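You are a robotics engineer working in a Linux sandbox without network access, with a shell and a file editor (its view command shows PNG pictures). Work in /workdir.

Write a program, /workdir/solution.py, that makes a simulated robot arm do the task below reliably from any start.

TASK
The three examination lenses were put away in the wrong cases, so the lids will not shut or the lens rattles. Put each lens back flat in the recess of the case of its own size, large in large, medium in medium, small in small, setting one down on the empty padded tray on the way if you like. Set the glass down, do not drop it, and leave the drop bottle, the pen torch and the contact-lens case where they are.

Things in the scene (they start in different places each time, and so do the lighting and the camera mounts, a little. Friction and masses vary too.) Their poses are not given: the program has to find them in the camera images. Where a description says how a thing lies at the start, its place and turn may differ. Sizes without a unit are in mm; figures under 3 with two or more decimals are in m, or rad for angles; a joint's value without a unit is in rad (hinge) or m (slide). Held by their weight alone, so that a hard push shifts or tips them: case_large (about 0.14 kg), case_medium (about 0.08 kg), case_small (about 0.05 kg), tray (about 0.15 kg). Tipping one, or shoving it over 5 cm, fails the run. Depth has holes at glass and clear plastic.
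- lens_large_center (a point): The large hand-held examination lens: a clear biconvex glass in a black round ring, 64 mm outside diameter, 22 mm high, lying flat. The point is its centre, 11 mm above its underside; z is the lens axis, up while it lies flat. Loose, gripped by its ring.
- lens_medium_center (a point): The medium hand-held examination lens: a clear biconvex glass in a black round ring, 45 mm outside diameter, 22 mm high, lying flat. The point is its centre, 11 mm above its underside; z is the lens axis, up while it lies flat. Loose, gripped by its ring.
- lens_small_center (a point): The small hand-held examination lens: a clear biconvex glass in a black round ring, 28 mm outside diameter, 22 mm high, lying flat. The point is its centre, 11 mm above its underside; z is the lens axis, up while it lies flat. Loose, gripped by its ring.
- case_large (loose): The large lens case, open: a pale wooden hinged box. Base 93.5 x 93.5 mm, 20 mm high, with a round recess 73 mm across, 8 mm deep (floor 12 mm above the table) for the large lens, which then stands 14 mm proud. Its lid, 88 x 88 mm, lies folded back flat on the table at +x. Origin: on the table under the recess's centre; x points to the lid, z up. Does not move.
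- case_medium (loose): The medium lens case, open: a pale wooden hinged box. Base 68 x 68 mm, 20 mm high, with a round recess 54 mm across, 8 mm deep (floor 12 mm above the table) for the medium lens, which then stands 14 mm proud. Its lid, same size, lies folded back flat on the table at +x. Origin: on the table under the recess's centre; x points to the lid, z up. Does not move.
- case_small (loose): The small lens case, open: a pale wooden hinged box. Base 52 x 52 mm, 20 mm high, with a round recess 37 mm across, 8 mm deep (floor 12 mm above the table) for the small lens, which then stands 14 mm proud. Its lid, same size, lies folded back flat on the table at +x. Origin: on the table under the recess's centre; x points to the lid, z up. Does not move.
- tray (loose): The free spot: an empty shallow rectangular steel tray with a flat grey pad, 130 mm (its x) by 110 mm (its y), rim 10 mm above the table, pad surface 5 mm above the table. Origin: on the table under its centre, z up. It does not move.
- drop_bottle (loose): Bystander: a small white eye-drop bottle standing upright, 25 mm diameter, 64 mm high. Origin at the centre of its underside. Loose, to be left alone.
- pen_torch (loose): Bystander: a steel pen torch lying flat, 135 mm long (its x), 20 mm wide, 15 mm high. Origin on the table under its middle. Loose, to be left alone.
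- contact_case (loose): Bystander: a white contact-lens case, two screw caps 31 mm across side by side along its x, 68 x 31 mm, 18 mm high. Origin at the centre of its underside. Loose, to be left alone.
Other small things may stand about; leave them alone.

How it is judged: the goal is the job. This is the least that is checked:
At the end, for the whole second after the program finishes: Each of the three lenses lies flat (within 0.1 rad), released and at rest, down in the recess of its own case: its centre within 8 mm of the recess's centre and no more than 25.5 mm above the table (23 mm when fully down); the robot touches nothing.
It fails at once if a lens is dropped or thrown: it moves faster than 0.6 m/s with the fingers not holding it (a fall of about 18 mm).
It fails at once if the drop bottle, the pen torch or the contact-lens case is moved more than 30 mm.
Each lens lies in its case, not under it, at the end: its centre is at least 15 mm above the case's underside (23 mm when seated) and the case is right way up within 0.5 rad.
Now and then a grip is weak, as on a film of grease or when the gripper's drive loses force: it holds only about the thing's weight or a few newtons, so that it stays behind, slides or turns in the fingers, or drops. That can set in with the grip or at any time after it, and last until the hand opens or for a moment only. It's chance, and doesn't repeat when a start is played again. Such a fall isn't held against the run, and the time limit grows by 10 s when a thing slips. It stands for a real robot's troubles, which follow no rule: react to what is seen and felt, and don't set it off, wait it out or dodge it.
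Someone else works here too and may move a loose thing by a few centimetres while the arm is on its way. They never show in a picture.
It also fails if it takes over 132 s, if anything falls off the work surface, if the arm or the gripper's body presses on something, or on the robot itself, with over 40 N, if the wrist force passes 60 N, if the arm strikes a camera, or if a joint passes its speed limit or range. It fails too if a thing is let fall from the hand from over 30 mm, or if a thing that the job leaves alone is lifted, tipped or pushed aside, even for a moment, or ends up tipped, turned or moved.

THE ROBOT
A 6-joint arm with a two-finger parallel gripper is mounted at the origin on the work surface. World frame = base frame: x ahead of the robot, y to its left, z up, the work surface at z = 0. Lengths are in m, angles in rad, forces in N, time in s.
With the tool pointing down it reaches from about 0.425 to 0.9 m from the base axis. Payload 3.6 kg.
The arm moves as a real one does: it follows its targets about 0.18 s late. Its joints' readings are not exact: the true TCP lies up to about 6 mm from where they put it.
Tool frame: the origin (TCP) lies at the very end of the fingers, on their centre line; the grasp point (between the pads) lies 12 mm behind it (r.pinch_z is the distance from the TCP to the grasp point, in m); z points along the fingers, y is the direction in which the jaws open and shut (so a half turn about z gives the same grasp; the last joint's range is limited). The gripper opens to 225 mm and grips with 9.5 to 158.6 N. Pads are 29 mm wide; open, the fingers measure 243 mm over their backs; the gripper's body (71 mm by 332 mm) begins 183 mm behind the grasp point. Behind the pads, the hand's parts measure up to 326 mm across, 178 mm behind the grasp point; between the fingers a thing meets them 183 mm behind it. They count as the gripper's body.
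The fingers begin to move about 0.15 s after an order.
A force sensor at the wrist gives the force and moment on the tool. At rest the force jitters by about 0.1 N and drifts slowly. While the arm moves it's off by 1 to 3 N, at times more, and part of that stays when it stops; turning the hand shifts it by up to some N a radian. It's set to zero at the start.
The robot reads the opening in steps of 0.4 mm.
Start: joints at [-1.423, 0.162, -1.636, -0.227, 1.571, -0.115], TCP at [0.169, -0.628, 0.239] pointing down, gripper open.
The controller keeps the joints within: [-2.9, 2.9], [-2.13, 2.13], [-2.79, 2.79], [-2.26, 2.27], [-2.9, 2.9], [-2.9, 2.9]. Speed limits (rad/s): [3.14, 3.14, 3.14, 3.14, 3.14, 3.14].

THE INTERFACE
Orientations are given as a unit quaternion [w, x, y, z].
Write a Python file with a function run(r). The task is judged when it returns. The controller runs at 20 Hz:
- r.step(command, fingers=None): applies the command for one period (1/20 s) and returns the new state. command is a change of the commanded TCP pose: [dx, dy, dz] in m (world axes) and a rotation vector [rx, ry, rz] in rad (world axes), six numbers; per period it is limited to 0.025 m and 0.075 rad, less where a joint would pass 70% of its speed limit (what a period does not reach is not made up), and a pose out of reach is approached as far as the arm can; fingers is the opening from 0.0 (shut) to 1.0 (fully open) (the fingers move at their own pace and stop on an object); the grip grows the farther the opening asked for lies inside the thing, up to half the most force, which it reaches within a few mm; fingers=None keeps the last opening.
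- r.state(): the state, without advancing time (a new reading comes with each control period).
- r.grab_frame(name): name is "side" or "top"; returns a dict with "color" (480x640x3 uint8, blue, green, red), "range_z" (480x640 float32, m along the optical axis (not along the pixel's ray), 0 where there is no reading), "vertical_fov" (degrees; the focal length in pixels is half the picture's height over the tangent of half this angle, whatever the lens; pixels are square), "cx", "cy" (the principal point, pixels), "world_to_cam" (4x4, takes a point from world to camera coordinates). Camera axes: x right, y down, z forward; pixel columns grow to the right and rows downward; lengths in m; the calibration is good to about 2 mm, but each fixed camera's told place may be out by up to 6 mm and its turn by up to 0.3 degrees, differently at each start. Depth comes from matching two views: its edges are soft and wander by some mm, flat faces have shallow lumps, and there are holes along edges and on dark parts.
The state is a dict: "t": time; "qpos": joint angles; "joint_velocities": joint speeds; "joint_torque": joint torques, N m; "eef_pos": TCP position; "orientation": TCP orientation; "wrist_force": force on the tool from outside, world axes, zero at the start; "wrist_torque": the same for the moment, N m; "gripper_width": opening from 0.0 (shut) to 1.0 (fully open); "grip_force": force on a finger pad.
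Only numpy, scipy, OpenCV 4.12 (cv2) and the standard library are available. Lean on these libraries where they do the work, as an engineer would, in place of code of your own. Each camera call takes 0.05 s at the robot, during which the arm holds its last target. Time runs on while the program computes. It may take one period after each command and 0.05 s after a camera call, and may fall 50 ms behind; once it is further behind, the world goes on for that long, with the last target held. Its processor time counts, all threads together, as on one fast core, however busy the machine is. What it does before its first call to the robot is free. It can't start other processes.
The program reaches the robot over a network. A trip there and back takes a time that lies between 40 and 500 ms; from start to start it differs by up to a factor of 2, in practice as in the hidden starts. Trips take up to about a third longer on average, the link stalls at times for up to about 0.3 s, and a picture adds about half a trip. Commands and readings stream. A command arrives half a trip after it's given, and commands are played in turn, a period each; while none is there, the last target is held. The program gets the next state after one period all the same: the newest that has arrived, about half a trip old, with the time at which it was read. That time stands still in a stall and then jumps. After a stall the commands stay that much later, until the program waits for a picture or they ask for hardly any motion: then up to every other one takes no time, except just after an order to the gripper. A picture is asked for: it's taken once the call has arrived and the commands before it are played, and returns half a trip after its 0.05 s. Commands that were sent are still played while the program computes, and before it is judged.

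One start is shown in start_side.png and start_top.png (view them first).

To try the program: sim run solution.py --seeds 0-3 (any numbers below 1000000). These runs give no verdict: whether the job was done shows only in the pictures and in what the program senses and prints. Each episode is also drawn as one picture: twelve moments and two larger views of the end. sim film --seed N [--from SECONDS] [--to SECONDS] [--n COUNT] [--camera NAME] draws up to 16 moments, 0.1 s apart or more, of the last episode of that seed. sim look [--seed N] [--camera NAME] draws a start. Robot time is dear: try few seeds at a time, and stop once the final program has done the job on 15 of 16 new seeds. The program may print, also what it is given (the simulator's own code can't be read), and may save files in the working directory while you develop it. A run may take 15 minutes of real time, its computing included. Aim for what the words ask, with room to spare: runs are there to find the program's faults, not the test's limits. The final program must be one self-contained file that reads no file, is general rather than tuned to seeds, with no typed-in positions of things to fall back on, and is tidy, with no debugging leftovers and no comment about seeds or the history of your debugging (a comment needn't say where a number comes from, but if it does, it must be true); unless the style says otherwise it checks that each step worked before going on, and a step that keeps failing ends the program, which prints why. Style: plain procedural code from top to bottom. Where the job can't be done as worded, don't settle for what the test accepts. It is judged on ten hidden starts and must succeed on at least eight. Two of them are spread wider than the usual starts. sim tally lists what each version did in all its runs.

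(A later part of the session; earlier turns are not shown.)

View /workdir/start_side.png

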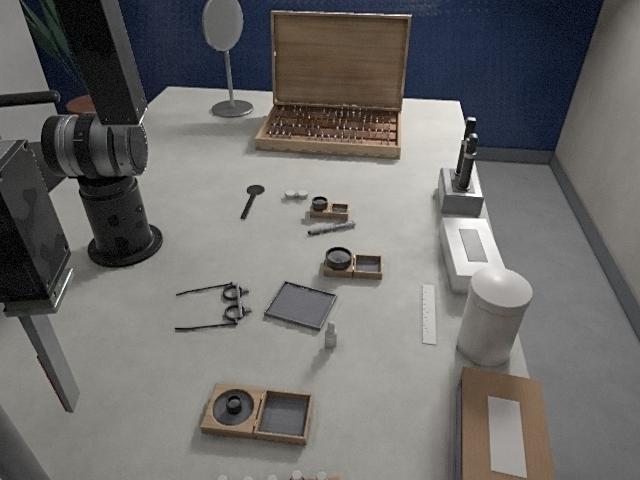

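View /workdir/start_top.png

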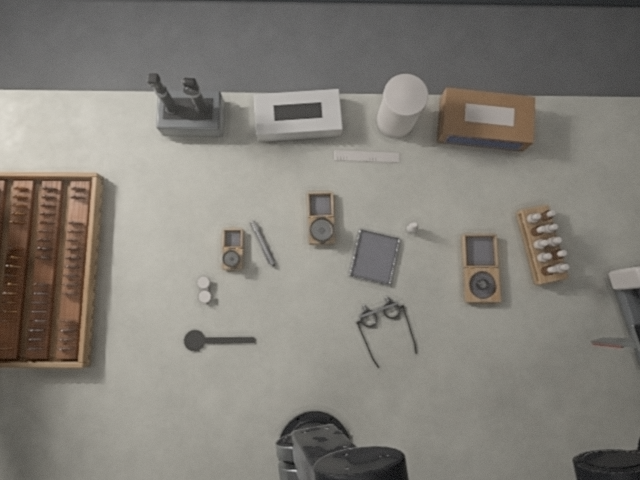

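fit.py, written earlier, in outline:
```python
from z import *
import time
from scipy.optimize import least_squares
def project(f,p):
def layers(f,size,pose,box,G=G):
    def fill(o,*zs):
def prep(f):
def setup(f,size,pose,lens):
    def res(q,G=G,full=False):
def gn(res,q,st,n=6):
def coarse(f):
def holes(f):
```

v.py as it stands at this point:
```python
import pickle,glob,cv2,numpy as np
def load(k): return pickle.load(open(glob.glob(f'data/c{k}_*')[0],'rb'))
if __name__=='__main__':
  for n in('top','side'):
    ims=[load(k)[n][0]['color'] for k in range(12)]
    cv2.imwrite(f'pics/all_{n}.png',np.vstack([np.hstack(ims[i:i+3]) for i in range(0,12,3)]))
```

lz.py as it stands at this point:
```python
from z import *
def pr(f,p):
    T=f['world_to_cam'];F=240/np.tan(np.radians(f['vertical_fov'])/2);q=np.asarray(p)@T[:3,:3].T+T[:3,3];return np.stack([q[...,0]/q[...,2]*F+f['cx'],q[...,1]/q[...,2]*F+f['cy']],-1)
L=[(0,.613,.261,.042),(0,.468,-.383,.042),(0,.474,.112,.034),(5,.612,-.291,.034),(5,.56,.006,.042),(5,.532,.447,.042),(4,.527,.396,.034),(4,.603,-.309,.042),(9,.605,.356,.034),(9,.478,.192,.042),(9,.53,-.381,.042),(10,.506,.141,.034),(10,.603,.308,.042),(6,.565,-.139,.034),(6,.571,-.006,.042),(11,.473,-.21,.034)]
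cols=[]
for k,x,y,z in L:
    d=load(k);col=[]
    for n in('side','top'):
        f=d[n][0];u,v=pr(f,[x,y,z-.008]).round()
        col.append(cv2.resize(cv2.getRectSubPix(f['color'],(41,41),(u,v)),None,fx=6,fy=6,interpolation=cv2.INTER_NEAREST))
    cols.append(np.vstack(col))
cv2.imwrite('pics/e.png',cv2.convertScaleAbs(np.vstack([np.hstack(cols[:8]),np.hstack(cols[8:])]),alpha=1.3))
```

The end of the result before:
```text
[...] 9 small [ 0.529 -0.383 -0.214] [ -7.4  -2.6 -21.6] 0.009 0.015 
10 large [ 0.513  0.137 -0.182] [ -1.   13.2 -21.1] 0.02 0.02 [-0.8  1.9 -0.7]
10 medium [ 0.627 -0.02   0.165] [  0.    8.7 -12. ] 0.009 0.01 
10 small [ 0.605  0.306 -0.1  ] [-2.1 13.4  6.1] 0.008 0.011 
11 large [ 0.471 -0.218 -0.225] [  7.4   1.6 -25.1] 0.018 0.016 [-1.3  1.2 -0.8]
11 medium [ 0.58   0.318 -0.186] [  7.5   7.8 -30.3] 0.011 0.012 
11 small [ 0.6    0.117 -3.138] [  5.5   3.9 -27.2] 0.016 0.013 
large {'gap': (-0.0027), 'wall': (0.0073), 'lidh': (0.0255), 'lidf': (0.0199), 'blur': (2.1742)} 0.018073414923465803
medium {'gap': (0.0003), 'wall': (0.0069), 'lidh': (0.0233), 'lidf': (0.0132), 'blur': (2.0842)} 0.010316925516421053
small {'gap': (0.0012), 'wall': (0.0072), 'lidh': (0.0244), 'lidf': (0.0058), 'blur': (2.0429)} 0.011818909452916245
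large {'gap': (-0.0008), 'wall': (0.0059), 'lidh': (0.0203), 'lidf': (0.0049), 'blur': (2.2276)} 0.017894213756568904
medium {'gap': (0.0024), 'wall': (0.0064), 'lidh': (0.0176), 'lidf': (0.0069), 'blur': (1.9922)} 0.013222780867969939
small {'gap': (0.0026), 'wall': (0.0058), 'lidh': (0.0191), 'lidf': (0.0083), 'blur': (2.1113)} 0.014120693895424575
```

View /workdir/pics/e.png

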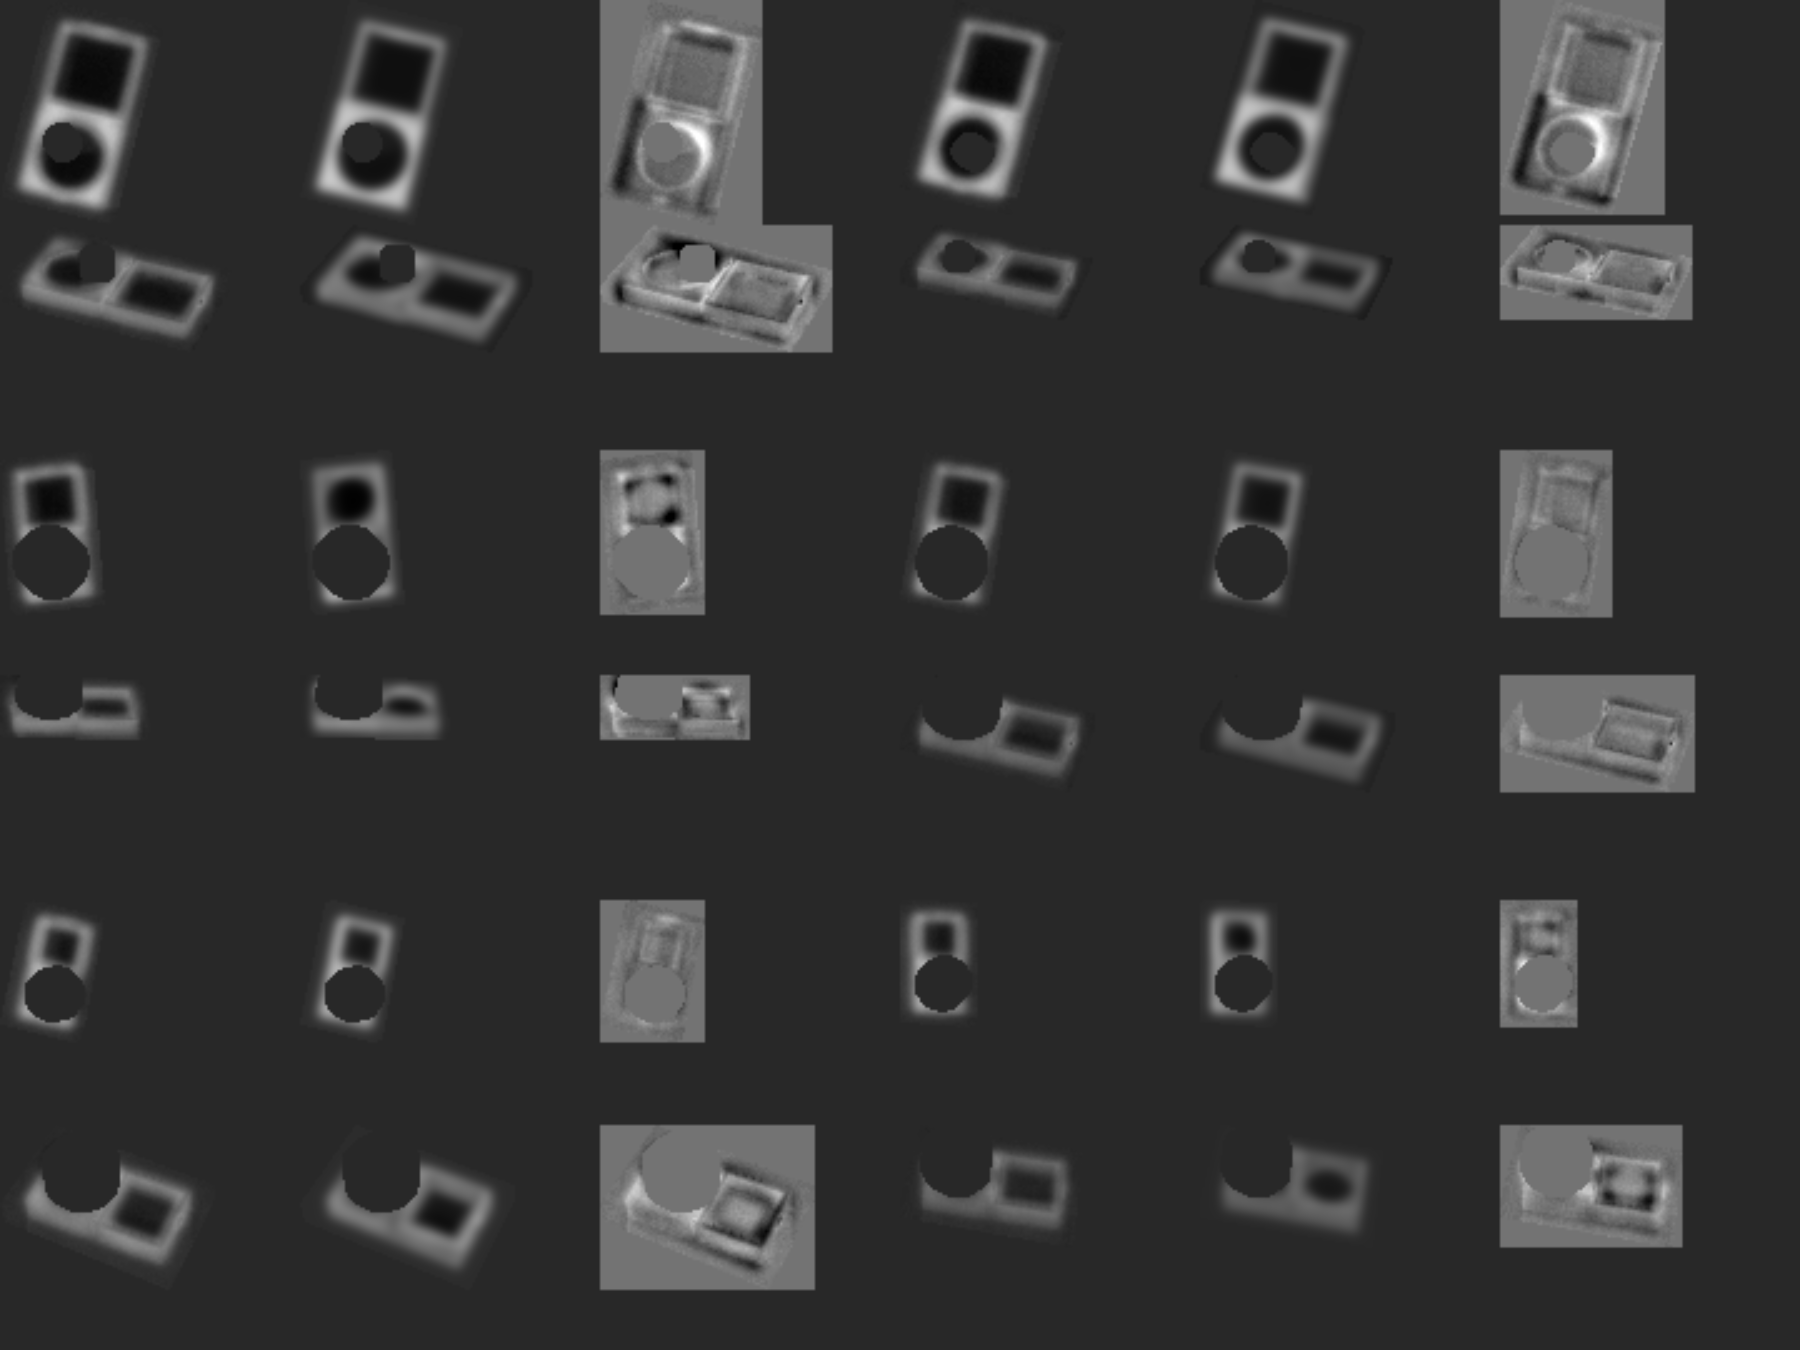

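```bash
cd /workdir; cat > fit3.py <<'E'
from fit import *
import fit
from scipy.spatial.transform import Rotation as R
G.update(gap=0.001,wall=.007,lidh=.021,lidf=.007,blur=2.1)
fit.CASE['large']=(.088,.088,.073)
def level(f):
    W=cloud(f)[::3,::3].reshape(-1,3);W=W[(abs(W[:,2])<.02)&(W[:,0]>.05)&(W[:,0]<.85)&(abs(W[:,1])<.7)]
    A=np.c_[W[:,:2],np.ones(len(W))];ok=np.ones(len(W),bool)
    for i in range(4):
        k=np.linalg.lstsq(A[ok],W[ok,2],rcond=None)[0];e=W[:,2]-A@k;ok=abs(e)<2.5*e[ok].std()
    T=np.linalg.inv(f['world_to_cam']);T[:3,:3]=R.from_rotvec([-k[1],k[0],0]).as_matrix()@T[:3,:3];T[2,3]-=k@[*T[:2,3],1]
    return dict(f,world_to_cam=np.linalg.inv(T)),np.round([k[0]*1e3,k[1]*1e3,1e3*(k@[*T[:2,3],1])],1)
for k in range(12):
    d=load(k);out=[]
    for lv in(0,1):
        f=d['top'][0];g=d['side'][0]
        if lv:f,a=level(f);g,b=level(g)
        c=coarse(f);o=[]
        for size,(v,q) in c.items():
            if v<.65 or abs(q[2])>1: continue
            p=gn(setup(f,size,q,holes(f)),q,[.001,.001,.02]);ps=gn(setup(g,size,p,holes(f)),p,[.001,.001,.02]);o.append((1e3*(ps-p))[:2].round(1).tolist())
        out.append(o)
    print(k,a,b,out[0],'->',out[1])
E
python3 fit3.py 2>&1 | sed 's/np.float64//g'
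```

```text
0 [0.7 1.5 1.2] [-4.3  2.7 -4.5] [[-6.5, -1.5], [-3.5, -2.0]] -> [[-2.7, -0.1], [-1.7, 3.5]]
1 [-0.7  5.1 -8.3] [-2.2 -1.1 -5.5] [[7.3, -17.5], [6.3, -15.9]] -> [[6.0, -1.0], [5.4, -0.2]]
2 [3.9 0.4 3. ] [ 5.3  1.7 -2.4] [[-1.5, 0.3], [-2.3, 1.1]] -> [[-0.4, 1.6]]
3 [-0.3 -3.1 -0.8] [ 1.4 -4.5 -5. ] [[2.5, -1.7], [2.7, -4.3]] -> [[0.7, 8.7], [0.0, 4.8]]
4 [ -0.7   0.1 -12.2] [-1.7  3.1 -2.5] [[-1.9, 0.8], [3.1, -2.2]] -> [[-3.7, -7.7]]
5 [  0.7   0.4 -10.6] [2.7 3.9 2.2] [[1.7, 0.5], [-0.4, 2.8], [-3.4, 9.6]] -> [[-2.5, -2.7], [-4.1, -6.0]]
6 [ 2.1 -3.5 -0.9] [ 5.  -1.   0.4] [[4.4, 5.8], [4.9, 6.1], [3.5, 5.6]] -> [[3.5, 2.7], [3.7, 3.4]]
7 [ 4.1 -0.7  4.2] [ 0.8 -0.6  7.5] [[-2.1, 3.1], [-3.0, 3.0]] -> [[4.1, -5.1], [3.8, -3.8]]
8 [0.4 0.3 1.3] [-1.9 -2.2 -0.2] [[-0.5, -5.0], [-0.3, -5.3], [-0.3, -3.5]] -> [[1.4, -2.1], [2.0, -0.6], [2.0, -1.5]]
9 [ 1.9 -0.5  0.5] [-2.   4.3 -2.9] [[-13.4, 1.7], [-10.9, 1.7], [-7.7, -2.0]] -> [[-9.7, -4.8], [-7.6, -3.3]]
10 [ 0.4  3.6 -0.9] [-1.6  3.2  1.8] [[-1.7, 12.8], [-0.1, 9.4], [-2.2, 14.0]] -> [[0.7, 7.5], [1.2, 6.6], [-0.3, 7.6]]
11 [-3.  -1.3  3.6] [0.3 1.6 4.2] [[7.0, 2.2], [7.2, 8.2]] -> [[4.3, -6.0], [3.7, -3.7]]
```

```bash
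cd /workdir; cat > solution.py <<'E'
"""Put three examination lenses back into the cases of their own size.

Places are measured with the top camera: a lens by the hole its glass leaves in
the depth picture, a case by the colour of its wood, a recess by its rim. The
side camera tells whether a thing hidden under the hand is still where it was.
Camera and arm disagree by more than the play in a recess, so the table is
touched to find its height, and each lens that the jaws have centred and let go
serves as a marker for a hand-eye correction.
"""
import cv2
import numpy as np
from scipy.ndimage import map_coordinates
from scipy.optimize import least_squares
from scipy.spatial import cKDTree
from scipy.spatial.transform import Rotation

SIZES = ("large", "medium", "small")
RING = {"large": 0.064, "medium": 0.045, "small": 0.028}
GLASS = {"large": 0.053, "medium": 0.0335, "small": 0.0185}
RECESS = {"large": 0.073, "medium": 0.054, "small": 0.037}
CASE_SIDE = {"large": 0.088, "medium": 0.068, "small": 0.052}
LENS_HEIGHT = 0.022
GLASS_HEIGHT = 0.0175       # of the visible glass outline above a lens's underside
CASE_TOP = 0.020
RECESS_FLOOR = 0.012
TRAY_HALF = np.array([0.065, 0.055])
TRAY_PAD = 0.005

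PERIOD = 0.05
JAW_SPAN = 0.225
FINGER_THICKNESS = 0.009
PAD_HALF_WIDTH = 0.0145
BODY_HALF = np.array([0.166, 0.036])
BODY_HEIGHT = 0.190         # of the hand's body above the fingertips
REACH = (0.40, 0.88)
YAWS = np.radians(np.arange(-15, 165, 15))   # jaw directions the last joint allows everywhere

HOVER = 0.100
GRIP_HEIGHT = 0.0115        # of the fingertips above the underside of a held lens
GRIP_FORCE = 16.0           # light, so that a lens slides before it is pressed hard
GRIP_STIFFNESS = 22000.0    # N per m of opening asked for inside the ring
JAW_GAP = 0.010             # between each open finger and the ring
FIRST_JAW_GAP = 0.018       # the same before the hand-eye correction is known
CONTACT_FORCE = 2.5
FAST, CARRY, NEAR = 0.45, 0.30, 0.12
TRIES = 4


class Failure(Exception):
    """A step that cannot be completed."""


# ---------------------------------------------------------------- geometry

def axes(yaw):
    """Rows: the unit vector at yaw and the one a quarter turn further."""
    return np.array([[np.cos(yaw), np.sin(yaw)], [-np.sin(yaw), np.cos(yaw)]])


def distance(a, b):
    return np.linalg.norm(np.subtract(a, b), axis=-1)


def circle(centre, radius, count=24):
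    angle = np.arange(count) * 2 * np.pi / count
    return centre + radius * np.c_[np.cos(angle), np.sin(angle)]


def box_distance(local, half):
    """Distance of points from a rectangle about the origin, 0 inside it."""
    return np.linalg.norm(np.maximum(np.abs(local) - half, 0), axis=-1)


def outline(thing):
    """Points on the outline of a lens, a case with its lid, or the tray."""
    if thing["kind"] == "lens":
        return circle(thing["xy"], RING[thing["size"]] / 2)
    corners = np.array([[1, 1], [1, -1], [-1, -1], [-1, 1]])
    if thing["kind"] == "tray":
        local = corners * TRAY_HALF
    else:
        local = (corners * [1, 0.5] + [0.5, 0]) * CASE_SIDE[thing["size"]]
    return thing["xy"] + local @ axes(thing["yaw"])


# ---------------------------------------------------------------- cameras

def make_camera(frame):
    """Camera model, levelled on the table plane in the frame's own depth."""
    focal = frame["color"].shape[0] / 2 / np.tan(np.radians(frame["vertical_fov"]) / 2)
    inner = np.array([[focal, 0, frame["cx"]], [0, focal, frame["cy"]], [0, 0, 1]])
    pose = np.linalg.inv(frame["world_to_cam"])
    row, col = np.indices(frame["range_z"].shape)
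    rays = np.dstack([col, row, np.ones_like(col)]) @ (pose[:3, :3] @ np.linalg.inv(inner)).T
    origin = pose[:3, 3]
    points = origin + rays * frame["range_z"][..., None]
    table = (np.abs(points[..., 2]) < 0.03) & (np.hypot(points[..., 0], points[..., 1]) < REACH[1])
    flat = points[table][::7]
    design = np.c_[flat[:, :2] - origin[:2], np.ones(len(flat))]
    keep = np.ones(len(flat), bool)
    for _ in range(4):
        plane = np.linalg.lstsq(design[keep], flat[keep, 2], rcond=None)[0]
        error = flat[:, 2] - design @ plane
        keep = np.abs(error) < 2.5 * error[keep].std()
    level = Rotation.from_rotvec([-plane[1], plane[0], 0]).as_matrix()
    turn = (level @ pose[:3, :3]).T
    return {"matrix": inner @ np.c_[turn, -turn @ origin],
            "origin": origin.astype(np.float32),
            "rays": (rays @ level.T).astype(np.float32),
            "depth_scale": float(origin[2] / (origin[2] - plane[2])),
            "table": table}


def plane_to_image(camera, z):
    """Homography from the horizontal plane at height z to the picture."""
    matrix = camera["matrix"]
    return np.c_[matrix[:, :2], matrix[:, 2] * z + matrix[:, 3]]


def project(camera, xy, z):
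    xy = np.asarray(xy, float)
    return cv2.perspectiveTransform(xy.reshape(-1, 1, 2), plane_to_image(camera, z)).reshape(xy.shape)


def unproject(camera, pixel, z):
    point = np.linalg.solve(plane_to_image(camera, z), [*pixel, 1])
    return point[:2] / point[2]


def disc(radius):
    return cv2.getStructuringElement(cv2.MORPH_ELLIPSE, (2 * radius + 1, 2 * radius + 1))


def take_view(r, cameras, name):
    """A picture as brightness, woodenness, depth holes, 3-D points and the arm's mask."""
    frame = r.grab_frame(name)
    if name not in cameras:
        cameras[name] = make_camera(frame)
    camera = cameras[name]
    colour = frame["color"].astype(np.float32)
    colour /= np.median(colour[::8, ::8][camera["table"][::8, ::8]], axis=0)
    grey = cv2.cvtColor(colour, cv2.COLOR_BGR2GRAY)
    smooth = cv2.GaussianBlur(grey, (0, 0), 2)
    holes = frame["range_z"] == 0
    points = camera["origin"] + camera["rays"] * (frame["range_z"] * camera["depth_scale"])[..., None]
    points[holes] = 0
    height = np.ascontiguousarray(points[..., 2])
    if "scenery" not in camera:
        camera["scenery"] = cv2.dilate(height, disc(4))
    arm = height > np.maximum(0.07, camera["scenery"] + 0.03)
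    return {"camera": camera, "grey": grey, "detail": grey - smooth, "holes": holes, "points": points,
            "wood": np.clip((colour[..., 2] - colour[..., 0]) / (smooth + 0.05) * 5 - 0.2, 0, 1),
            "arm": cv2.dilate(arm.astype(np.uint8), disc(5)) > 0}


def window(view, thing, margin):
    """The picture's rows and columns that hold a thing."""
    top = thing["base"] + LENS_HEIGHT if thing["kind"] == "lens" else CASE_TOP
    pixels = np.vstack([project(view["camera"], outline(thing), z) for z in (thing.get("base", 0), top)])
    low = np.maximum(np.floor(pixels.min(axis=0)).astype(int) - margin, 0)
    high = np.maximum(np.ceil(pixels.max(axis=0)).astype(int) + margin + 1, 1)
    return np.s_[low[1]:high[1], low[0]:high[0]]


def in_sight(view, thing):
    return not view["arm"][window(view, thing, 1)].any()


# ---------------------------------------------------------------- finding things

def make_template(thing, step):
    """A thing's look from above, and where its origin lies from the template's middle."""
    if thing["kind"] == "tray":
        half, shift = TRAY_HALF, 0.0
    else:
        side = CASE_SIDE[thing["size"]]
        half, shift = np.array([side, side / 2]), side / 2
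    count = np.round((half + 0.010) / step).astype(int)
    x, y = np.meshgrid(*[np.arange(-n, n + 1) * step for n in count])
    shape = (np.abs(x) < half[0]) & (np.abs(y) < half[1])
    if thing["kind"] == "case":
        shape &= np.hypot(x + shift, y) > RECESS[thing["size"]] / 2 - 0.002
        shape &= np.maximum(np.abs(x - shift), np.abs(y)) > shift - 0.009
    return cv2.GaussianBlur(shape.astype(np.float32), (0, 0), 0.003 / step), np.array([-shift, 0])


def match(view, image, thing, centre, span, yaws, step):
    """The best (score, place, yaw) of a case or the tray within span of centre."""
    template, origin = make_template(thing, step)
    count = int(span / step) + template.shape[1]
    to_image = plane_to_image(view["camera"], 0.015 if thing["kind"] == "case" else TRAY_PAD)
    best = (-np.inf, None, None)
    for yaw in yaws:
        to_plane = np.eye(3)
        to_plane[:2, :2] = axes(yaw).T * step
        to_plane[:2, 2] = centre - to_plane[:2, :2] @ [count, count]
        patch = cv2.warpPerspective(image, to_image @ to_plane, (2 * count + 1, 2 * count + 1),
                                    flags=cv2.INTER_LINEAR | cv2.WARP_INVERSE_MAP)
        misfit, _, corner, _ = cv2.minMaxLoc(cv2.matchTemplate(patch, template, cv2.TM_SQDIFF))
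        score = 1 - misfit / np.square(template).sum()
        if score > best[0]:
            middle = np.add(corner, np.array(template.shape[::-1]) // 2)
            best = (score, to_plane[:2] @ [*middle, 1] + origin @ axes(yaw), yaw)
    return best


def locate(view, thing):
    """Find a case or the tray, near its last place if it has one; None if it does not show."""
    if thing["kind"] == "case":
        image = view["wood"]
    else:
        low = np.abs(view["points"][..., 2]) < 0.02
        image = np.clip((0.9 - view["grey"]) * 5, 0, 1) * (1 - view["wood"]) * low
    if thing["xy"] is None:
        middle = np.array([np.mean(REACH), 0])
        _, xy, yaw = match(view, image, thing, middle, 0.5, np.radians(np.arange(-180, 180, 10)), 0.005)
        if thing["kind"] == "case":
            xy, yaw = base_end(view, thing, xy, yaw)
    else:
        _, xy, yaw = match(view, image, thing, thing["xy"], 0.04,
                           thing["yaw"] + np.radians(np.arange(-30, 31, 10)), 0.004)
    score, xy, yaw = match(view, image, thing, xy, 0.0, yaw + np.radians(np.arange(-6, 7, 3)), 0.002)
    return {"xy": xy, "yaw": yaw} if score > 0.55 else None


def base_end(view, case, xy, yaw):
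    """Tell base from lid: the lid is hollow, the base solid or with glass on it."""
    side = CASE_SIDE[case["size"]]
    ends = [(xy, yaw), (xy + side * axes(yaw)[0], yaw + np.pi)]
    height = np.where(view["holes"], CASE_TOP + LENS_HEIGHT, view["points"][..., 2])
    means = []
    for centre, _ in ends:
        col, row = project(view["camera"], circle(centre, side / 4), CASE_TOP).T
        means.append(map_coordinates(height, [row, col], order=0).mean())
    return ends[int(np.argmax(means))]


def fit_recess(view, case):
    """Centre of an empty recess from the step in brightness at its rim; None if unclear."""
    radius = RECESS[case["size"]] / 2
    spokes = circle(0, 1, 48)
    rows, cols = window(view, case, 6)
    centre = case["xy"]
    for reach in (0.008, 0.004):
        offsets = np.arange(-reach, reach, 0.0002)
        pixels = project(view["camera"], centre + spokes[:, None] * (radius + offsets)[:, None], CASE_TOP)
        profile = map_coordinates(view["grey"][rows, cols],
                                  [pixels[..., 1] - rows.start, pixels[..., 0] - cols.start], mode="nearest")
        weight = np.maximum(np.gradient(profile, axis=1), 0) * np.exp(-0.5 * (offsets / reach) ** 2)
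        edge_mm = 1000 * offsets[weight.argmax(axis=1)]
        fit = least_squares(lambda q: spokes @ q[:2] + q[2] - edge_mm, np.zeros(3), loss="cauchy", f_scale=0.7)
        centre = centre + fit.x[:2] / 1000
    clear = np.median(np.abs(fit.fun)) < 0.8 and abs(fit.x[2]) < 2.5
    return centre if clear else None


def find_glass(view):
    """Pixel centre of each lens's depth hole that is in plain sight, by size."""
    camera = view["camera"]
    blobs = cv2.morphologyEx(view["holes"].astype(np.uint8), cv2.MORPH_OPEN, np.ones((3, 3), np.uint8))
    count, labels, stats, centres = cv2.connectedComponentsWithStats(blobs)
    found = {}
    for label in 1 + np.flatnonzero(stats[1:count, cv2.CC_STAT_AREA] >= 15):
        left, top, width, height, area = stats[label]
        box = np.s_[max(top - 3, 0):top + height + 3, max(left - 3, 0):left + width + 3]
        xy = unproject(camera, centres[label], 0.03)
        if view["arm"][box].any() or not 0.25 < np.hypot(*xy) < 1.0:
            continue
        blob = (labels[box] == label).astype(np.uint8)
        around = cv2.dilate(blob, disc(2)) > blob
        low = np.abs(np.percentile(view["points"][box][around, 2], [10, 90]) - 0.02).max() < 0.04
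        if not low or np.percentile(view["grey"][box][around], 25) > 0.8:
            continue
        minor, major = 4 * np.sqrt(np.linalg.eigvalsh(np.cov(np.nonzero(blob))))
        if minor < 0.4 * major or area < 0.85 * np.pi / 4 * minor * major:
            continue
        across = major * distance(unproject(camera, centres[label] + [1, 0], 0.03), xy)
        for size in SIZES:
            misfit = abs(np.log(across / GLASS[size])) + 0.1 * (1 - minor / major)
            if misfit < found.get(size, (0.25,))[0]:
                found[size] = (misfit, centres[label])
    return {size: pixel for size, (_, pixel) in found.items()}


def support(scene, size, xy):
    """What a lens at xy rests on (None for the table) and the height of its underside."""
    for case in scene["case"].values():
        side = CASE_SIDE[case["size"]]
        play = (RECESS[case["size"]] - RING[size]) / 2
        local = axes(case["yaw"]) @ (xy - case["xy"])
        if play > 0 and np.hypot(*local) < play + 0.004:
            return case, RECESS_FLOOR
        if box_distance(local, side / 2) == 0:
            return case, CASE_TOP
        if box_distance(local - [side, 0], side / 2) == 0:
            return None, CASE_TOP if RING[size] > side - 0.012 else RECESS_FLOOR
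    tray = scene["tray"]
    if box_distance(axes(tray["yaw"]) @ (xy - tray["xy"]), TRAY_HALF) == 0:
        return tray, TRAY_PAD
    return None, 0.0


def is_free(scene, place, size):
    """Whether no lens but the one of this size lies on a case's base or on the tray."""
    half = TRAY_HALF if place["kind"] == "tray" else RECESS[place["size"]] / 2
    return all(box_distance(axes(place["yaw"]) @ (lens["xy"] - place["xy"]), half) > RING[lens["size"]] / 2 - 0.008
               for lens in scene["lens"].values()
               if lens["size"] != size and lens["xy"] is not None)


def map_obstacles(scene, view):
    """Update the obstacle points, one a pixel. Depth blurs low things, so contrast counts too."""
    points = view["points"].copy()
    height = cv2.blur(points[..., 2], (3, 3))
    marked = (np.abs(view["detail"]) > 0.06) | (view["wood"] > 0.3) | (np.abs(height) > 0.012)
    points[..., 2] = np.where(height > 0.03, np.maximum(height, points[..., 2]) + 0.01, marked * CASE_TOP)
    if scene["points"] is None:
        scene["points"] = points
    np.copyto(scene["points"], points, where=~view["arm"][..., None])
    scene["obstacles"] = scene["points"][scene["points"][..., 2] > 0]


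def look(r, scene):
    """Update all that the top camera sees; thing["seen"] tells which things those were."""
    side = take_view(r, scene["cameras"], "side")
    top = take_view(r, scene["cameras"], "top")
    map_obstacles(scene, top)
    places = [*scene["case"].values(), scene["tray"]]
    for place in places:
        pose = locate(top, place) if place["xy"] is None or in_sight(top, place) else None
        place["seen"] = pose is not None and in_sight(top, {**place, **pose})
        if place["seen"]:
            if place["xy"] is not None and distance(pose["xy"], place["xy"]) > 0.003:
                place["recess"] = None
            place.update(pose)
        elif place["xy"] is None:
            raise Failure(f"cannot find the {place['name']}")
    glass = find_glass(top)
    for size, lens in scene["lens"].items():
        lens["seen"] = size in glass and size != scene["held"]
        if lens["seen"]:
            lens["on"], lens["base"] = support(scene, size, unproject(top["camera"], glass[size], 0.032))
            lens["xy"] = unproject(top["camera"], glass[size], lens["base"] + GLASS_HEIGHT)
    for case in scene["case"].values():
        if case["seen"] and is_free(scene, case, None):
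            case["recess"] = fit_recess(top, case)
    for thing in places + list(scene["lens"].values()):
        if thing["seen"] and side["arm"][window(side, thing, 0)].mean() < 0.1:
            thing["side_detail"] = side["detail"]
    return side


def unmoved(side, thing):
    """Whether the side camera shows a thing just where it did when it was last measured."""
    if thing["side_detail"] is None:
        return False
    inner, outer = window(side, thing, 1), window(side, thing, 20)
    scores = cv2.matchTemplate(side["detail"][outer], thing["side_detail"][inner], cv2.TM_CCOEFF_NORMED,
                               mask=(~side["arm"][inner]).astype(np.uint8))
    _, best, _, (col, row) = cv2.minMaxLoc(np.nan_to_num(scores, posinf=0))
    shift = np.hypot(outer[0].start + row - inner[0].start, outer[1].start + col - inner[1].start)
    return shift < 0.5 and best > (0.65 if thing["kind"] == "lens" else 0.4)


# ---------------------------------------------------------------- hand-eye correction

def error_basis(xy):
    """The ways, in m and each at its likely size, in which arm and camera may differ at xy."""
    x, y = xy[0] - np.mean(REACH), xy[1]
    radial, tangential = axes(np.arctan2(xy[1], xy[0]))
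    return 0.001 * np.column_stack([
        [4, 0], [0, 4],                         # shift
        [-3.5 * y, 3.5 * x], [3 * x, 3 * y],    # turn and scale
        2.5 * radial, 2 * tangential,           # joint offsets
        [3 * x, 0], [0, 3 * x], [4 * y * y, 0], [0, 4 * y * y]])


def to_arm(hand_eye, xy):
    return xy + error_basis(xy) @ hand_eye["mean"]


def learn(hand_eye, row, value):
    """Kalman update for row . weights = value, unless the marker was evidently disturbed."""
    spread = row @ hand_eye["cov"] @ row + 0.0007 ** 2
    surprise = value - row @ hand_eye["mean"]
    if abs(surprise) < 4 * np.sqrt(spread):
        gain = hand_eye["cov"] @ row / spread
        hand_eye["mean"] = hand_eye["mean"] + gain * surprise
        hand_eye["cov"] = hand_eye["cov"] - np.outer(gain, row @ hand_eye["cov"])


def learn_from_release(hand_eye, grasp, release, xy):
    """A lens let go at xy was centred between the jaws, and along the pads where it was taken."""
    jaw, pad = axes(release["yaw"])
    grasp_pad = axes(grasp["yaw"])[1]
    learn(hand_eye, jaw @ error_basis(xy), jaw @ (release["tcp"] - xy))
    learn(hand_eye, pad @ error_basis(xy) - grasp_pad @ error_basis(grasp["xy"]),
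          pad @ (release["tcp"] - xy) - grasp_pad @ (grasp["tcp"] - grasp["xy"]))


# ---------------------------------------------------------------- arm and fingers

def command(r, arm, pos, yaw):
    """One period towards a pose, with the tool pointing down."""
    state = r.step([*(pos - arm["pos"]), 0, 0, yaw - arm["yaw"]], arm["opening"] / JAW_SPAN)
    arm["pos"], arm["yaw"] = np.array(pos, float), yaw
    return state


def wait(r, arm, seconds):
    for _ in range(round(seconds / PERIOD)):
        state = command(r, arm, arm["pos"], arm["yaw"])
    return state


def arc(start, end, shares):
    """Points from start to end that swing round the base, and so stay in reach."""
    ends = np.array([[np.hypot(*p[:2]), np.arctan2(p[1], p[0]), p[2]] for p in (start, end)])
    radius, angle, z = (ends[0] + np.outer(shares, ends[1] - ends[0])).T
    return np.c_[radius * np.cos(angle), radius * np.sin(angle), z]


def move(r, arm, xy, z, speed, yaw=None, guarded=False):
    """Move smoothly. A guarded move stops, and returns False, if the hand meets something."""
    start_yaw, end = arm["yaw"], np.array([*xy, z])
    turn = 0.0 if yaw is None else yaw - start_yaw
    length = distance(np.diff(arc(arm["pos"], end, np.linspace(0, 1, 9)), axis=0), 0).sum()
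    seconds = max(1.5 * length / speed, np.sqrt(4 * length), 1.1 * abs(turn), 0.1)
    time = np.linspace(0, 1, int(np.ceil(seconds / PERIOD)) + 1)[1:]
    shares = time * time * (3 - 2 * time)
    rest_force = r.state()["wrist_force"]
    for share, pos in zip(shares, arc(arm["pos"], end, shares)):
        state = command(r, arm, pos, start_yaw + share * turn)
        if guarded and state["wrist_force"][2] - rest_force[2] > 8:
            command(r, arm, arm["pos"] + [0, 0, 0.02], arm["yaw"])
            return False
    return True


def settle(r, arm):
    """Wait for the arm to arrive."""
    for _ in range(40):
        state = wait(r, arm, PERIOD)
        if distance(state["eef_pos"], arm["pos"]) < 0.002 and np.abs(state["joint_velocities"]).max() < 0.01:
            return state
    if distance(state["eef_pos"], arm["pos"]) > 0.005:
        raise Failure(f"the arm does not get to {arm['pos'].round(3)}")
    return state


def rise(r, arm):
    move(r, arm, arm["pos"][:2], max(arm["pos"][2], arm["table"] + HOVER), CARRY)


def travel(r, arm, scene, xy, yaw=None):
    """Go to hover over xy, high enough for all that stands along the way."""
    obstacles = scene["obstacles"][scene["obstacles"][:, 2] > HOVER - 0.03]
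    path = arc(arm["pos"], [*xy, 0], np.linspace(0, 1, 30))[:, :2]
    near = cKDTree(path).query(obstacles[:, :2])[0] < 0.08
    z = arm["table"] + max(HOVER, obstacles[near, 2].max(initial=0) + 0.025)
    if z > arm["pos"][2] + 0.002:
        move(r, arm, arm["pos"][:2], z, CARRY)
    move(r, arm, xy, z, CARRY if scene["held"] else FAST, yaw)


def creep(r, arm, lowest, speed_at):
    """Sink until something is felt and return the height read there; None if nothing is."""
    state = r.state()
    forces, last_time = [state["wrist_force"][2]], -1.0
    for _ in range(400):
        if state["eef_pos"][2] < lowest or arm["pos"][2] < lowest - 0.002:
            break
        fresh, last_time = state["t"] > last_time, state["t"]
        sink = speed_at(arm["pos"][2]) * PERIOD if fresh else 0.0
        state = command(r, arm, arm["pos"] - [0, 0, sink], arm["yaw"])
        forces.append(state["wrist_force"][2])
        if forces[-1] - np.median(forces[-20:]) > CONTACT_FORCE:
            height = state["eef_pos"][2]
            command(r, arm, [*arm["pos"][:2], height + 0.0008], arm["yaw"])
            return height
    return None


def set_jaws(r, arm, opening, speed):
    """Bring the fingers to an opening at an even pace and wait until they have stopped."""
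    steps = int(abs(opening - arm["opening"]) / (speed * PERIOD)) + 1
    for arm["opening"] in np.linspace(arm["opening"], opening, steps + 1)[1:]:
        wait(r, arm, PERIOD)
    state = wait(r, arm, 0.3)
    for _ in range(10):
        before, state = state, wait(r, arm, 0.1)
        if (state["t"] > before["t"] and abs(state["grip_force"] - before["grip_force"]) < 1.5
                and abs(state["gripper_width"] - before["gripper_width"]) * JAW_SPAN < 0.0005):
            break
    return state


def squeeze(r, arm, size):
    """Close on a lens with a light grip; False if it is not there or the grip does not build up."""
    state = set_jaws(r, arm, RING[size] - GRIP_FORCE / GRIP_STIFFNESS, 0.06)
    for _ in range(3):
        if abs(state["grip_force"] - GRIP_FORCE) < 0.4 * GRIP_FORCE:
            break
        state = set_jaws(r, arm, arm["opening"] + (state["grip_force"] - GRIP_FORCE) / GRIP_STIFFNESS, 0.06)
    return state["grip_force"] > GRIP_FORCE / 2 and abs(state["gripper_width"] * JAW_SPAN - RING[size]) < 0.004


def holds(r, arm, size):
    """Whether the lens is still in the fingers. If the grip feels slack, closing further tells."""
    if r.state()["grip_force"] > GRIP_FORCE / 3:
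        return True
    opening = arm["opening"]
    width = set_jaws(r, arm, opening - 0.004, 0.06)["gripper_width"] * JAW_SPAN
    arm["opening"] = opening
    return width > RING[size] - 0.003


# ---------------------------------------------------------------- steps of the job

def crowding(scene, xy, tip, radius, gap):
    """For each of YAWS, how much the fingers and the hand's body would crowd other things."""
    points = scene["obstacles"]
    away = distance(points[:, :2], xy)
    low = points[(points[:, 2] > tip - 0.002) & (away > radius + 0.010) & (away < 0.1), :2] - xy
    high = points[(points[:, 2] > tip + BODY_HEIGHT - 0.02) & (away < 0.25), :2] - xy
    fingers = np.array([radius + gap + FINGER_THICKNESS, PAD_HALF_WIDTH])
    return np.array([np.maximum(0.012 - box_distance(low @ axes(yaw).T, fingers), 0).sum()
                     + 10 * np.maximum(0.03 - box_distance(high @ axes(yaw).T, BODY_HALF), 0).sum()
                     + 0.005 * abs(yaw) for yaw in YAWS])


def touch_table(r, arm, scene, next_xy):
    """Find the table's height with the fingertips, on a bare spot far out where the arm is soft."""
    radius, angle = np.meshgrid(np.arange(0.60, 0.73, 0.02), np.arange(-0.8, 0.8, 0.025))
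    spots = np.c_[(radius * np.cos(angle)).ravel(), (radius * np.sin(angle)).ravel()]
    room = cKDTree(scene["obstacles"][:, :2]).query(spots)[0]
    detour = distance(spots, arm["pos"][:2]) + distance(spots, next_xy)
    spot = spots[np.argmax(np.minimum(room, 0.075) - 0.02 * detour)]
    arm["opening"] = 0.004
    move(r, arm, spot, arm["pos"][2], FAST, YAWS[np.argmin(crowding(scene, spot, 0, 0, 0))])
    move(r, arm, spot, 0.05, FAST)
    if move(r, arm, spot, 0.007, NEAR, guarded=True):
        settle(r, arm)
        speed = 0.0025 * (np.hypot(*spot) / 0.7) ** 2
        arm["table"] = creep(r, arm, -0.009, lambda z: speed)
    if arm["table"] is None:
        raise Failure("the fingers did not find the table where it should be")
    rise(r, arm)


def inspect(r, arm, scene, thing):
    """Stand aside, away from the side camera, and look at a thing; False if it does not show."""
    x, y = thing["xy"]
    aside = 0.17 + 0.4 * max(-y, 0) - 0.2 * max(y, 0)
    for shift in (aside, aside + 0.15, -0.35):
        spot = np.array([x, np.clip(y + shift, -0.5, 0.6)])
        travel(r, arm, scene, spot * np.clip(np.hypot(*spot), 0.48, 0.78) / np.hypot(*spot))
        look(r, scene)
        if thing["seen"]:
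            return True
    return False


def require(r, arm, scene, thing):
    if not inspect(r, arm, scene, thing):
        raise Failure(f"cannot find the {thing['name']}")


def approach(r, arm, scene, thing, yaw):
    """Hover over a thing; False if it has moved meanwhile, in which case it is measured again."""
    xy = thing["xy"]
    travel(r, arm, scene, to_arm(scene["hand_eye"], xy), yaw)
    side = look(r, scene)
    if thing["seen"]:
        there = distance(thing["xy"], xy) < 0.006
    else:
        there = unmoved(side, thing)
        if not there:
            require(r, arm, scene, thing)
    if not there:
        print(f"the {thing['name']} may have moved; measured it again")
    return there


def close_on(r, arm, scene, lens, gap):
    """Come down round a lens and grip it. Returns the grasp, or None with the hand back up."""
    xy, tip = to_arm(scene["hand_eye"], lens["xy"]), arm["table"] + lens["base"] + GRIP_HEIGHT
    move(r, arm, xy, tip + 0.025, CARRY)
    if move(r, arm, xy, tip, NEAR / 2, guarded=True):
        settle(r, arm)
        if squeeze(r, arm, lens["size"]):
            pos = r.state()["eef_pos"]
            return {"xy": lens["xy"], "tcp": pos[:2], "yaw": arm["yaw"],
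                    "hang": pos[2] - arm["table"] - lens["base"]}
    let_go(r, arm, lens, gap)
    return None


def let_go(r, arm, lens, gap):
    set_jaws(r, arm, RING[lens["size"]] + 2 * gap, 0.12)
    rise(r, arm)


def calibrate(r, arm, scene, lens):
    """Centre a lens where it lies with two crosswise squeezes, then see where the camera puts it."""
    quarter = len(YAWS) // 2
    for _ in range(TRIES):
        cost = crowding(scene, lens["xy"], lens["base"] + GRIP_HEIGHT, RING[lens["size"]] / 2, FIRST_JAW_GAP)
        first = np.argmin(cost[:quarter] + cost[quarter:])
        arm["opening"] = RING[lens["size"]] + 2 * FIRST_JAW_GAP
        if not approach(r, arm, scene, lens, YAWS[first + quarter]):
            continue
        grasps = []
        for yaw in YAWS[[first + quarter, first]]:
            move(r, arm, arm["pos"][:2], arm["pos"][2], FAST, yaw)
            grasp = close_on(r, arm, scene, lens, FIRST_JAW_GAP)
            if grasp is None:
                break
            grasps.append(grasp)
            let_go(r, arm, lens, FIRST_JAW_GAP)
        require(r, arm, scene, lens)
        if len(grasps) == 2 and distance(lens["xy"], grasps[1]["tcp"]) < 0.018:
            for grasp in grasps:
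                jaw = axes(grasp["yaw"])[0]
                learn(scene["hand_eye"], jaw @ error_basis(lens["xy"]), jaw @ (grasp["tcp"] - lens["xy"]))
            return
    raise Failure(f"could not centre the {lens['name']} to match camera and arm")


def pick(r, arm, scene, lens):
    """Lift a lens. Returns the grasp, or None if it has to be tried again."""
    size = lens["size"]
    cost = crowding(scene, lens["xy"], lens["base"] + GRIP_HEIGHT, RING[size] / 2, JAW_GAP)
    if not REACH[0] < np.hypot(*lens["xy"]) < REACH[1]:
        raise Failure(f"the {lens['name']} is out of reach")
    arm["opening"] = RING[size] + 2 * JAW_GAP
    if not approach(r, arm, scene, lens, YAWS[np.argmin(cost)]):
        return None
    lens["landed"] = False
    grasp = close_on(r, arm, scene, lens, JAW_GAP)
    if grasp is not None:
        move(r, arm, arm["pos"][:2], arm["pos"][2] + 0.015, NEAR)
        rise(r, arm)
        if holds(r, arm, size):
            return grasp
    print(f"no hold on the {lens['name']}")
    arm["opening"] = RING[size] + 2 * JAW_GAP
    require(r, arm, scene, lens)
    return None


def carry(r, arm, scene, lens, grasp, place):
    """Bring the held lens over a place. Returns where the hand must come down; None if it is lost."""
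    level = RECESS_FLOOR if place["kind"] == "case" else TRAY_PAD
    for _ in range(TRIES):
        cost = crowding(scene, place["xy"], level + grasp["hang"], RING[lens["size"]] / 2, JAW_GAP / 2)
        there = approach(r, arm, scene, place, YAWS[np.argmin(cost)])
        if not holds(r, arm, lens["size"]):
            return None
        centre = place["recess"] if place["kind"] == "case" else place["xy"]
        if centre is None:
            require(r, arm, scene, place)
        elif there:
            along_pad = axes(grasp["yaw"])[1] @ (to_arm(scene["hand_eye"], grasp["xy"]) - grasp["tcp"])
            return to_arm(scene["hand_eye"], centre) - along_pad * axes(arm["yaw"])[1]
    raise Failure(f"cannot measure the {place['name']} well enough")


def set_down(r, arm, lens, grasp, place, xy):
    """Lower the held lens until it is felt to stand, and let go. Returns the release."""
    level, rim = (RECESS_FLOOR, CASE_TOP) if place["kind"] == "case" else (TRAY_PAD, TRAY_PAD)
    down = arm["table"] + level + grasp["hang"]
    move(r, arm, xy, down + 0.03, CARRY)
    clear = move(r, arm, xy, down + rim - level + 0.003, NEAR / 2, guarded=True)
    settle(r, arm)
    felt = creep(r, arm, down - 0.002, lambda z: 0.006 if clear and z > down + 0.002 else 0.003)
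    state = wait(r, arm, 0.2)
    lens["landed"] = felt is None or felt < down + 0.003
    let_go(r, arm, lens, JAW_GAP / 2)
    return {"tcp": state["eef_pos"][:2], "yaw": arm["yaw"]}


def transfer(r, arm, scene, lens, place):
    """One try at moving a lens to a case or the tray; ends with the lens measured again."""
    grasp = pick(r, arm, scene, lens)
    if grasp is None:
        return
    scene["held"], lens["xy"], lens["on"] = lens["size"], None, None
    xy = carry(r, arm, scene, lens, grasp, place)
    release = None if xy is None else set_down(r, arm, lens, grasp, place, xy)
    scene["held"], lens["xy"], lens["side_detail"] = None, place["xy"], None
    if release is None:
        print(f"the {lens['name']} slipped from the fingers")
    require(r, arm, scene, lens)
    if release is not None and lens["landed"]:
        learn_from_release(scene["hand_eye"], grasp, release, lens["xy"])


def is_home(scene, lens):
    """A lens is home if it was felt to go all the way down and is seen in its own recess."""
    return lens["landed"] and lens["on"] is scene["case"][lens["size"]] and lens["base"] == RECESS_FLOOR


def next_move(scene):
    """The lens to move next and where to; None when all are home."""
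    astray = [lens for lens in scene["lens"].values() if not is_home(scene, lens)]
    for lens in astray:
        if is_free(scene, scene["case"][lens["size"]], lens["size"]):
            return lens, scene["case"][lens["size"]]
    if not astray:
        return None
    if not is_free(scene, scene["tray"], None):
        raise Failure("neither a case nor the tray is free")
    # A lens that stands high is the easiest first grip; a long way to the tray teaches the most.
    return max(astray, key=lambda lens: (lens["base"], distance(lens["xy"], scene["tray"]["xy"]))), scene["tray"]


def new_thing(kind, size=None):
    return {"kind": kind, "size": size, "name": f"{size} {kind}" if size else kind, "xy": None,
            "seen": False, "side_detail": None, "recess": None, "landed": False}


def new_scene():
    modes = error_basis(np.ones(2)).shape[1]
    return {"lens": {size: new_thing("lens", size) for size in SIZES},
            "case": {size: new_thing("case", size) for size in SIZES},
            "tray": new_thing("tray"), "held": None, "cameras": {}, "points": None,
            "hand_eye": {"mean": np.zeros(modes), "cov": np.eye(modes)}}


def sort_lenses(r):
    state = r.state()
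    jaw = Rotation.from_quat(state["orientation"], scalar_first=True).apply([0, -1, 0])
    arm = {"pos": state["eef_pos"].copy(), "yaw": np.arctan2(jaw[1], jaw[0]),
           "opening": state["gripper_width"] * JAW_SPAN, "table": None}
    scene = new_scene()
    lenses = list(scene["lens"].values())

    for _ in range(TRIES):
        look(r, scene)
        if all(lens["xy"] is not None for lens in lenses):
            break
    else:
        raise Failure("cannot find all three lenses")

    first, _ = next_move(scene)
    touch_table(r, arm, scene, first["xy"])
    calibrate(r, arm, scene, first)
    transfer(r, arm, scene, first, next_move(scene)[1])

    tries = dict.fromkeys(SIZES, 0)
    while True:
        if next_move(scene) is None:
            for lens in [lens for lens in lenses if not lens["seen"]]:
                require(r, arm, scene, lens)
        if next_move(scene) is None:
            return
        lens, place = next_move(scene)
        tries[lens["size"]] += 1
        if tries[lens["size"]] > TRIES + 1:
            raise Failure(f"the {lens['name']} keeps failing to go into the {place['name']}")
        transfer(r, arm, scene, lens, place)


def run(r):
    try:
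        sort_lenses(r)
        print("all three lenses are in their own cases")
    except Failure as failure:
        print(f"stopped: {failure}")
E
cat > off.py <<'E'
from v import *
import solution as S,time
class Rb:
    def __init__(s,d,i): s.d=d;s.i=i
    def grab_frame(s,n): return s.d[n][s.i]
m=S.match;sc=[]
def mm(*a):
    o=m(*a)
    if a[-1]<.003: sc.append(round(float(o[0]),2))
    return o
S.match=mm
for k in range(12):
    d=load(k);s=S.new_scene();sc.clear();t=time.process_time();S.look(Rb(d,0),s);t1=time.process_time();a={z:l['xy'] for z,l in s['lens'].items()};side=S.look(Rb(d,1),s);t2=time.process_time()
    print(k,round(t1-t,2),round(t2-t1,2),sc[:4],[(c['xy'].round(3).tolist(),round(float(c['yaw']),2)) for c in [*s['case'].values(),s['tray']]])
    print('    ',[(l['on'] and l['on']['size'],l['base'],((l['xy']-l['on']['xy'])*1e3).round(1).tolist(),((l['xy']-a[z])*1e3).round(1).tolist()) for z,l in s['lens'].items()],len(s['obstacles']))
    if k==6:
        p=s['points'][...,2];cv2.imwrite('pics/e.png',np.hstack([d['top'][0]['color'],cv2.applyColorMap(np.clip(p*2000,0,255).astype('u1'),cv2.COLORMAP_TURBO)]))
E
python3 off.py
```

View /workdir/pics/e.png

```text
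Traceback (most recent call last):
  File "/workdir/off.py", line 13, in <module>
    d=load(k);s=S.new_scene();sc.clear();t=time.process_time();S.look(Rb(d,0),s);t1=time.process_time();a={z:l['xy'] for z,l in s['lens'].items()};side=S.look(Rb(d,1),s);t2=time.process_time()
                                                               ~~~~~~^^^^^^^^^^^
  File "/workdir/solution.py", line 337, in look
    raise Failure(f"cannot find the {place['name']}")
solution.Failure: cannot find the small case
```

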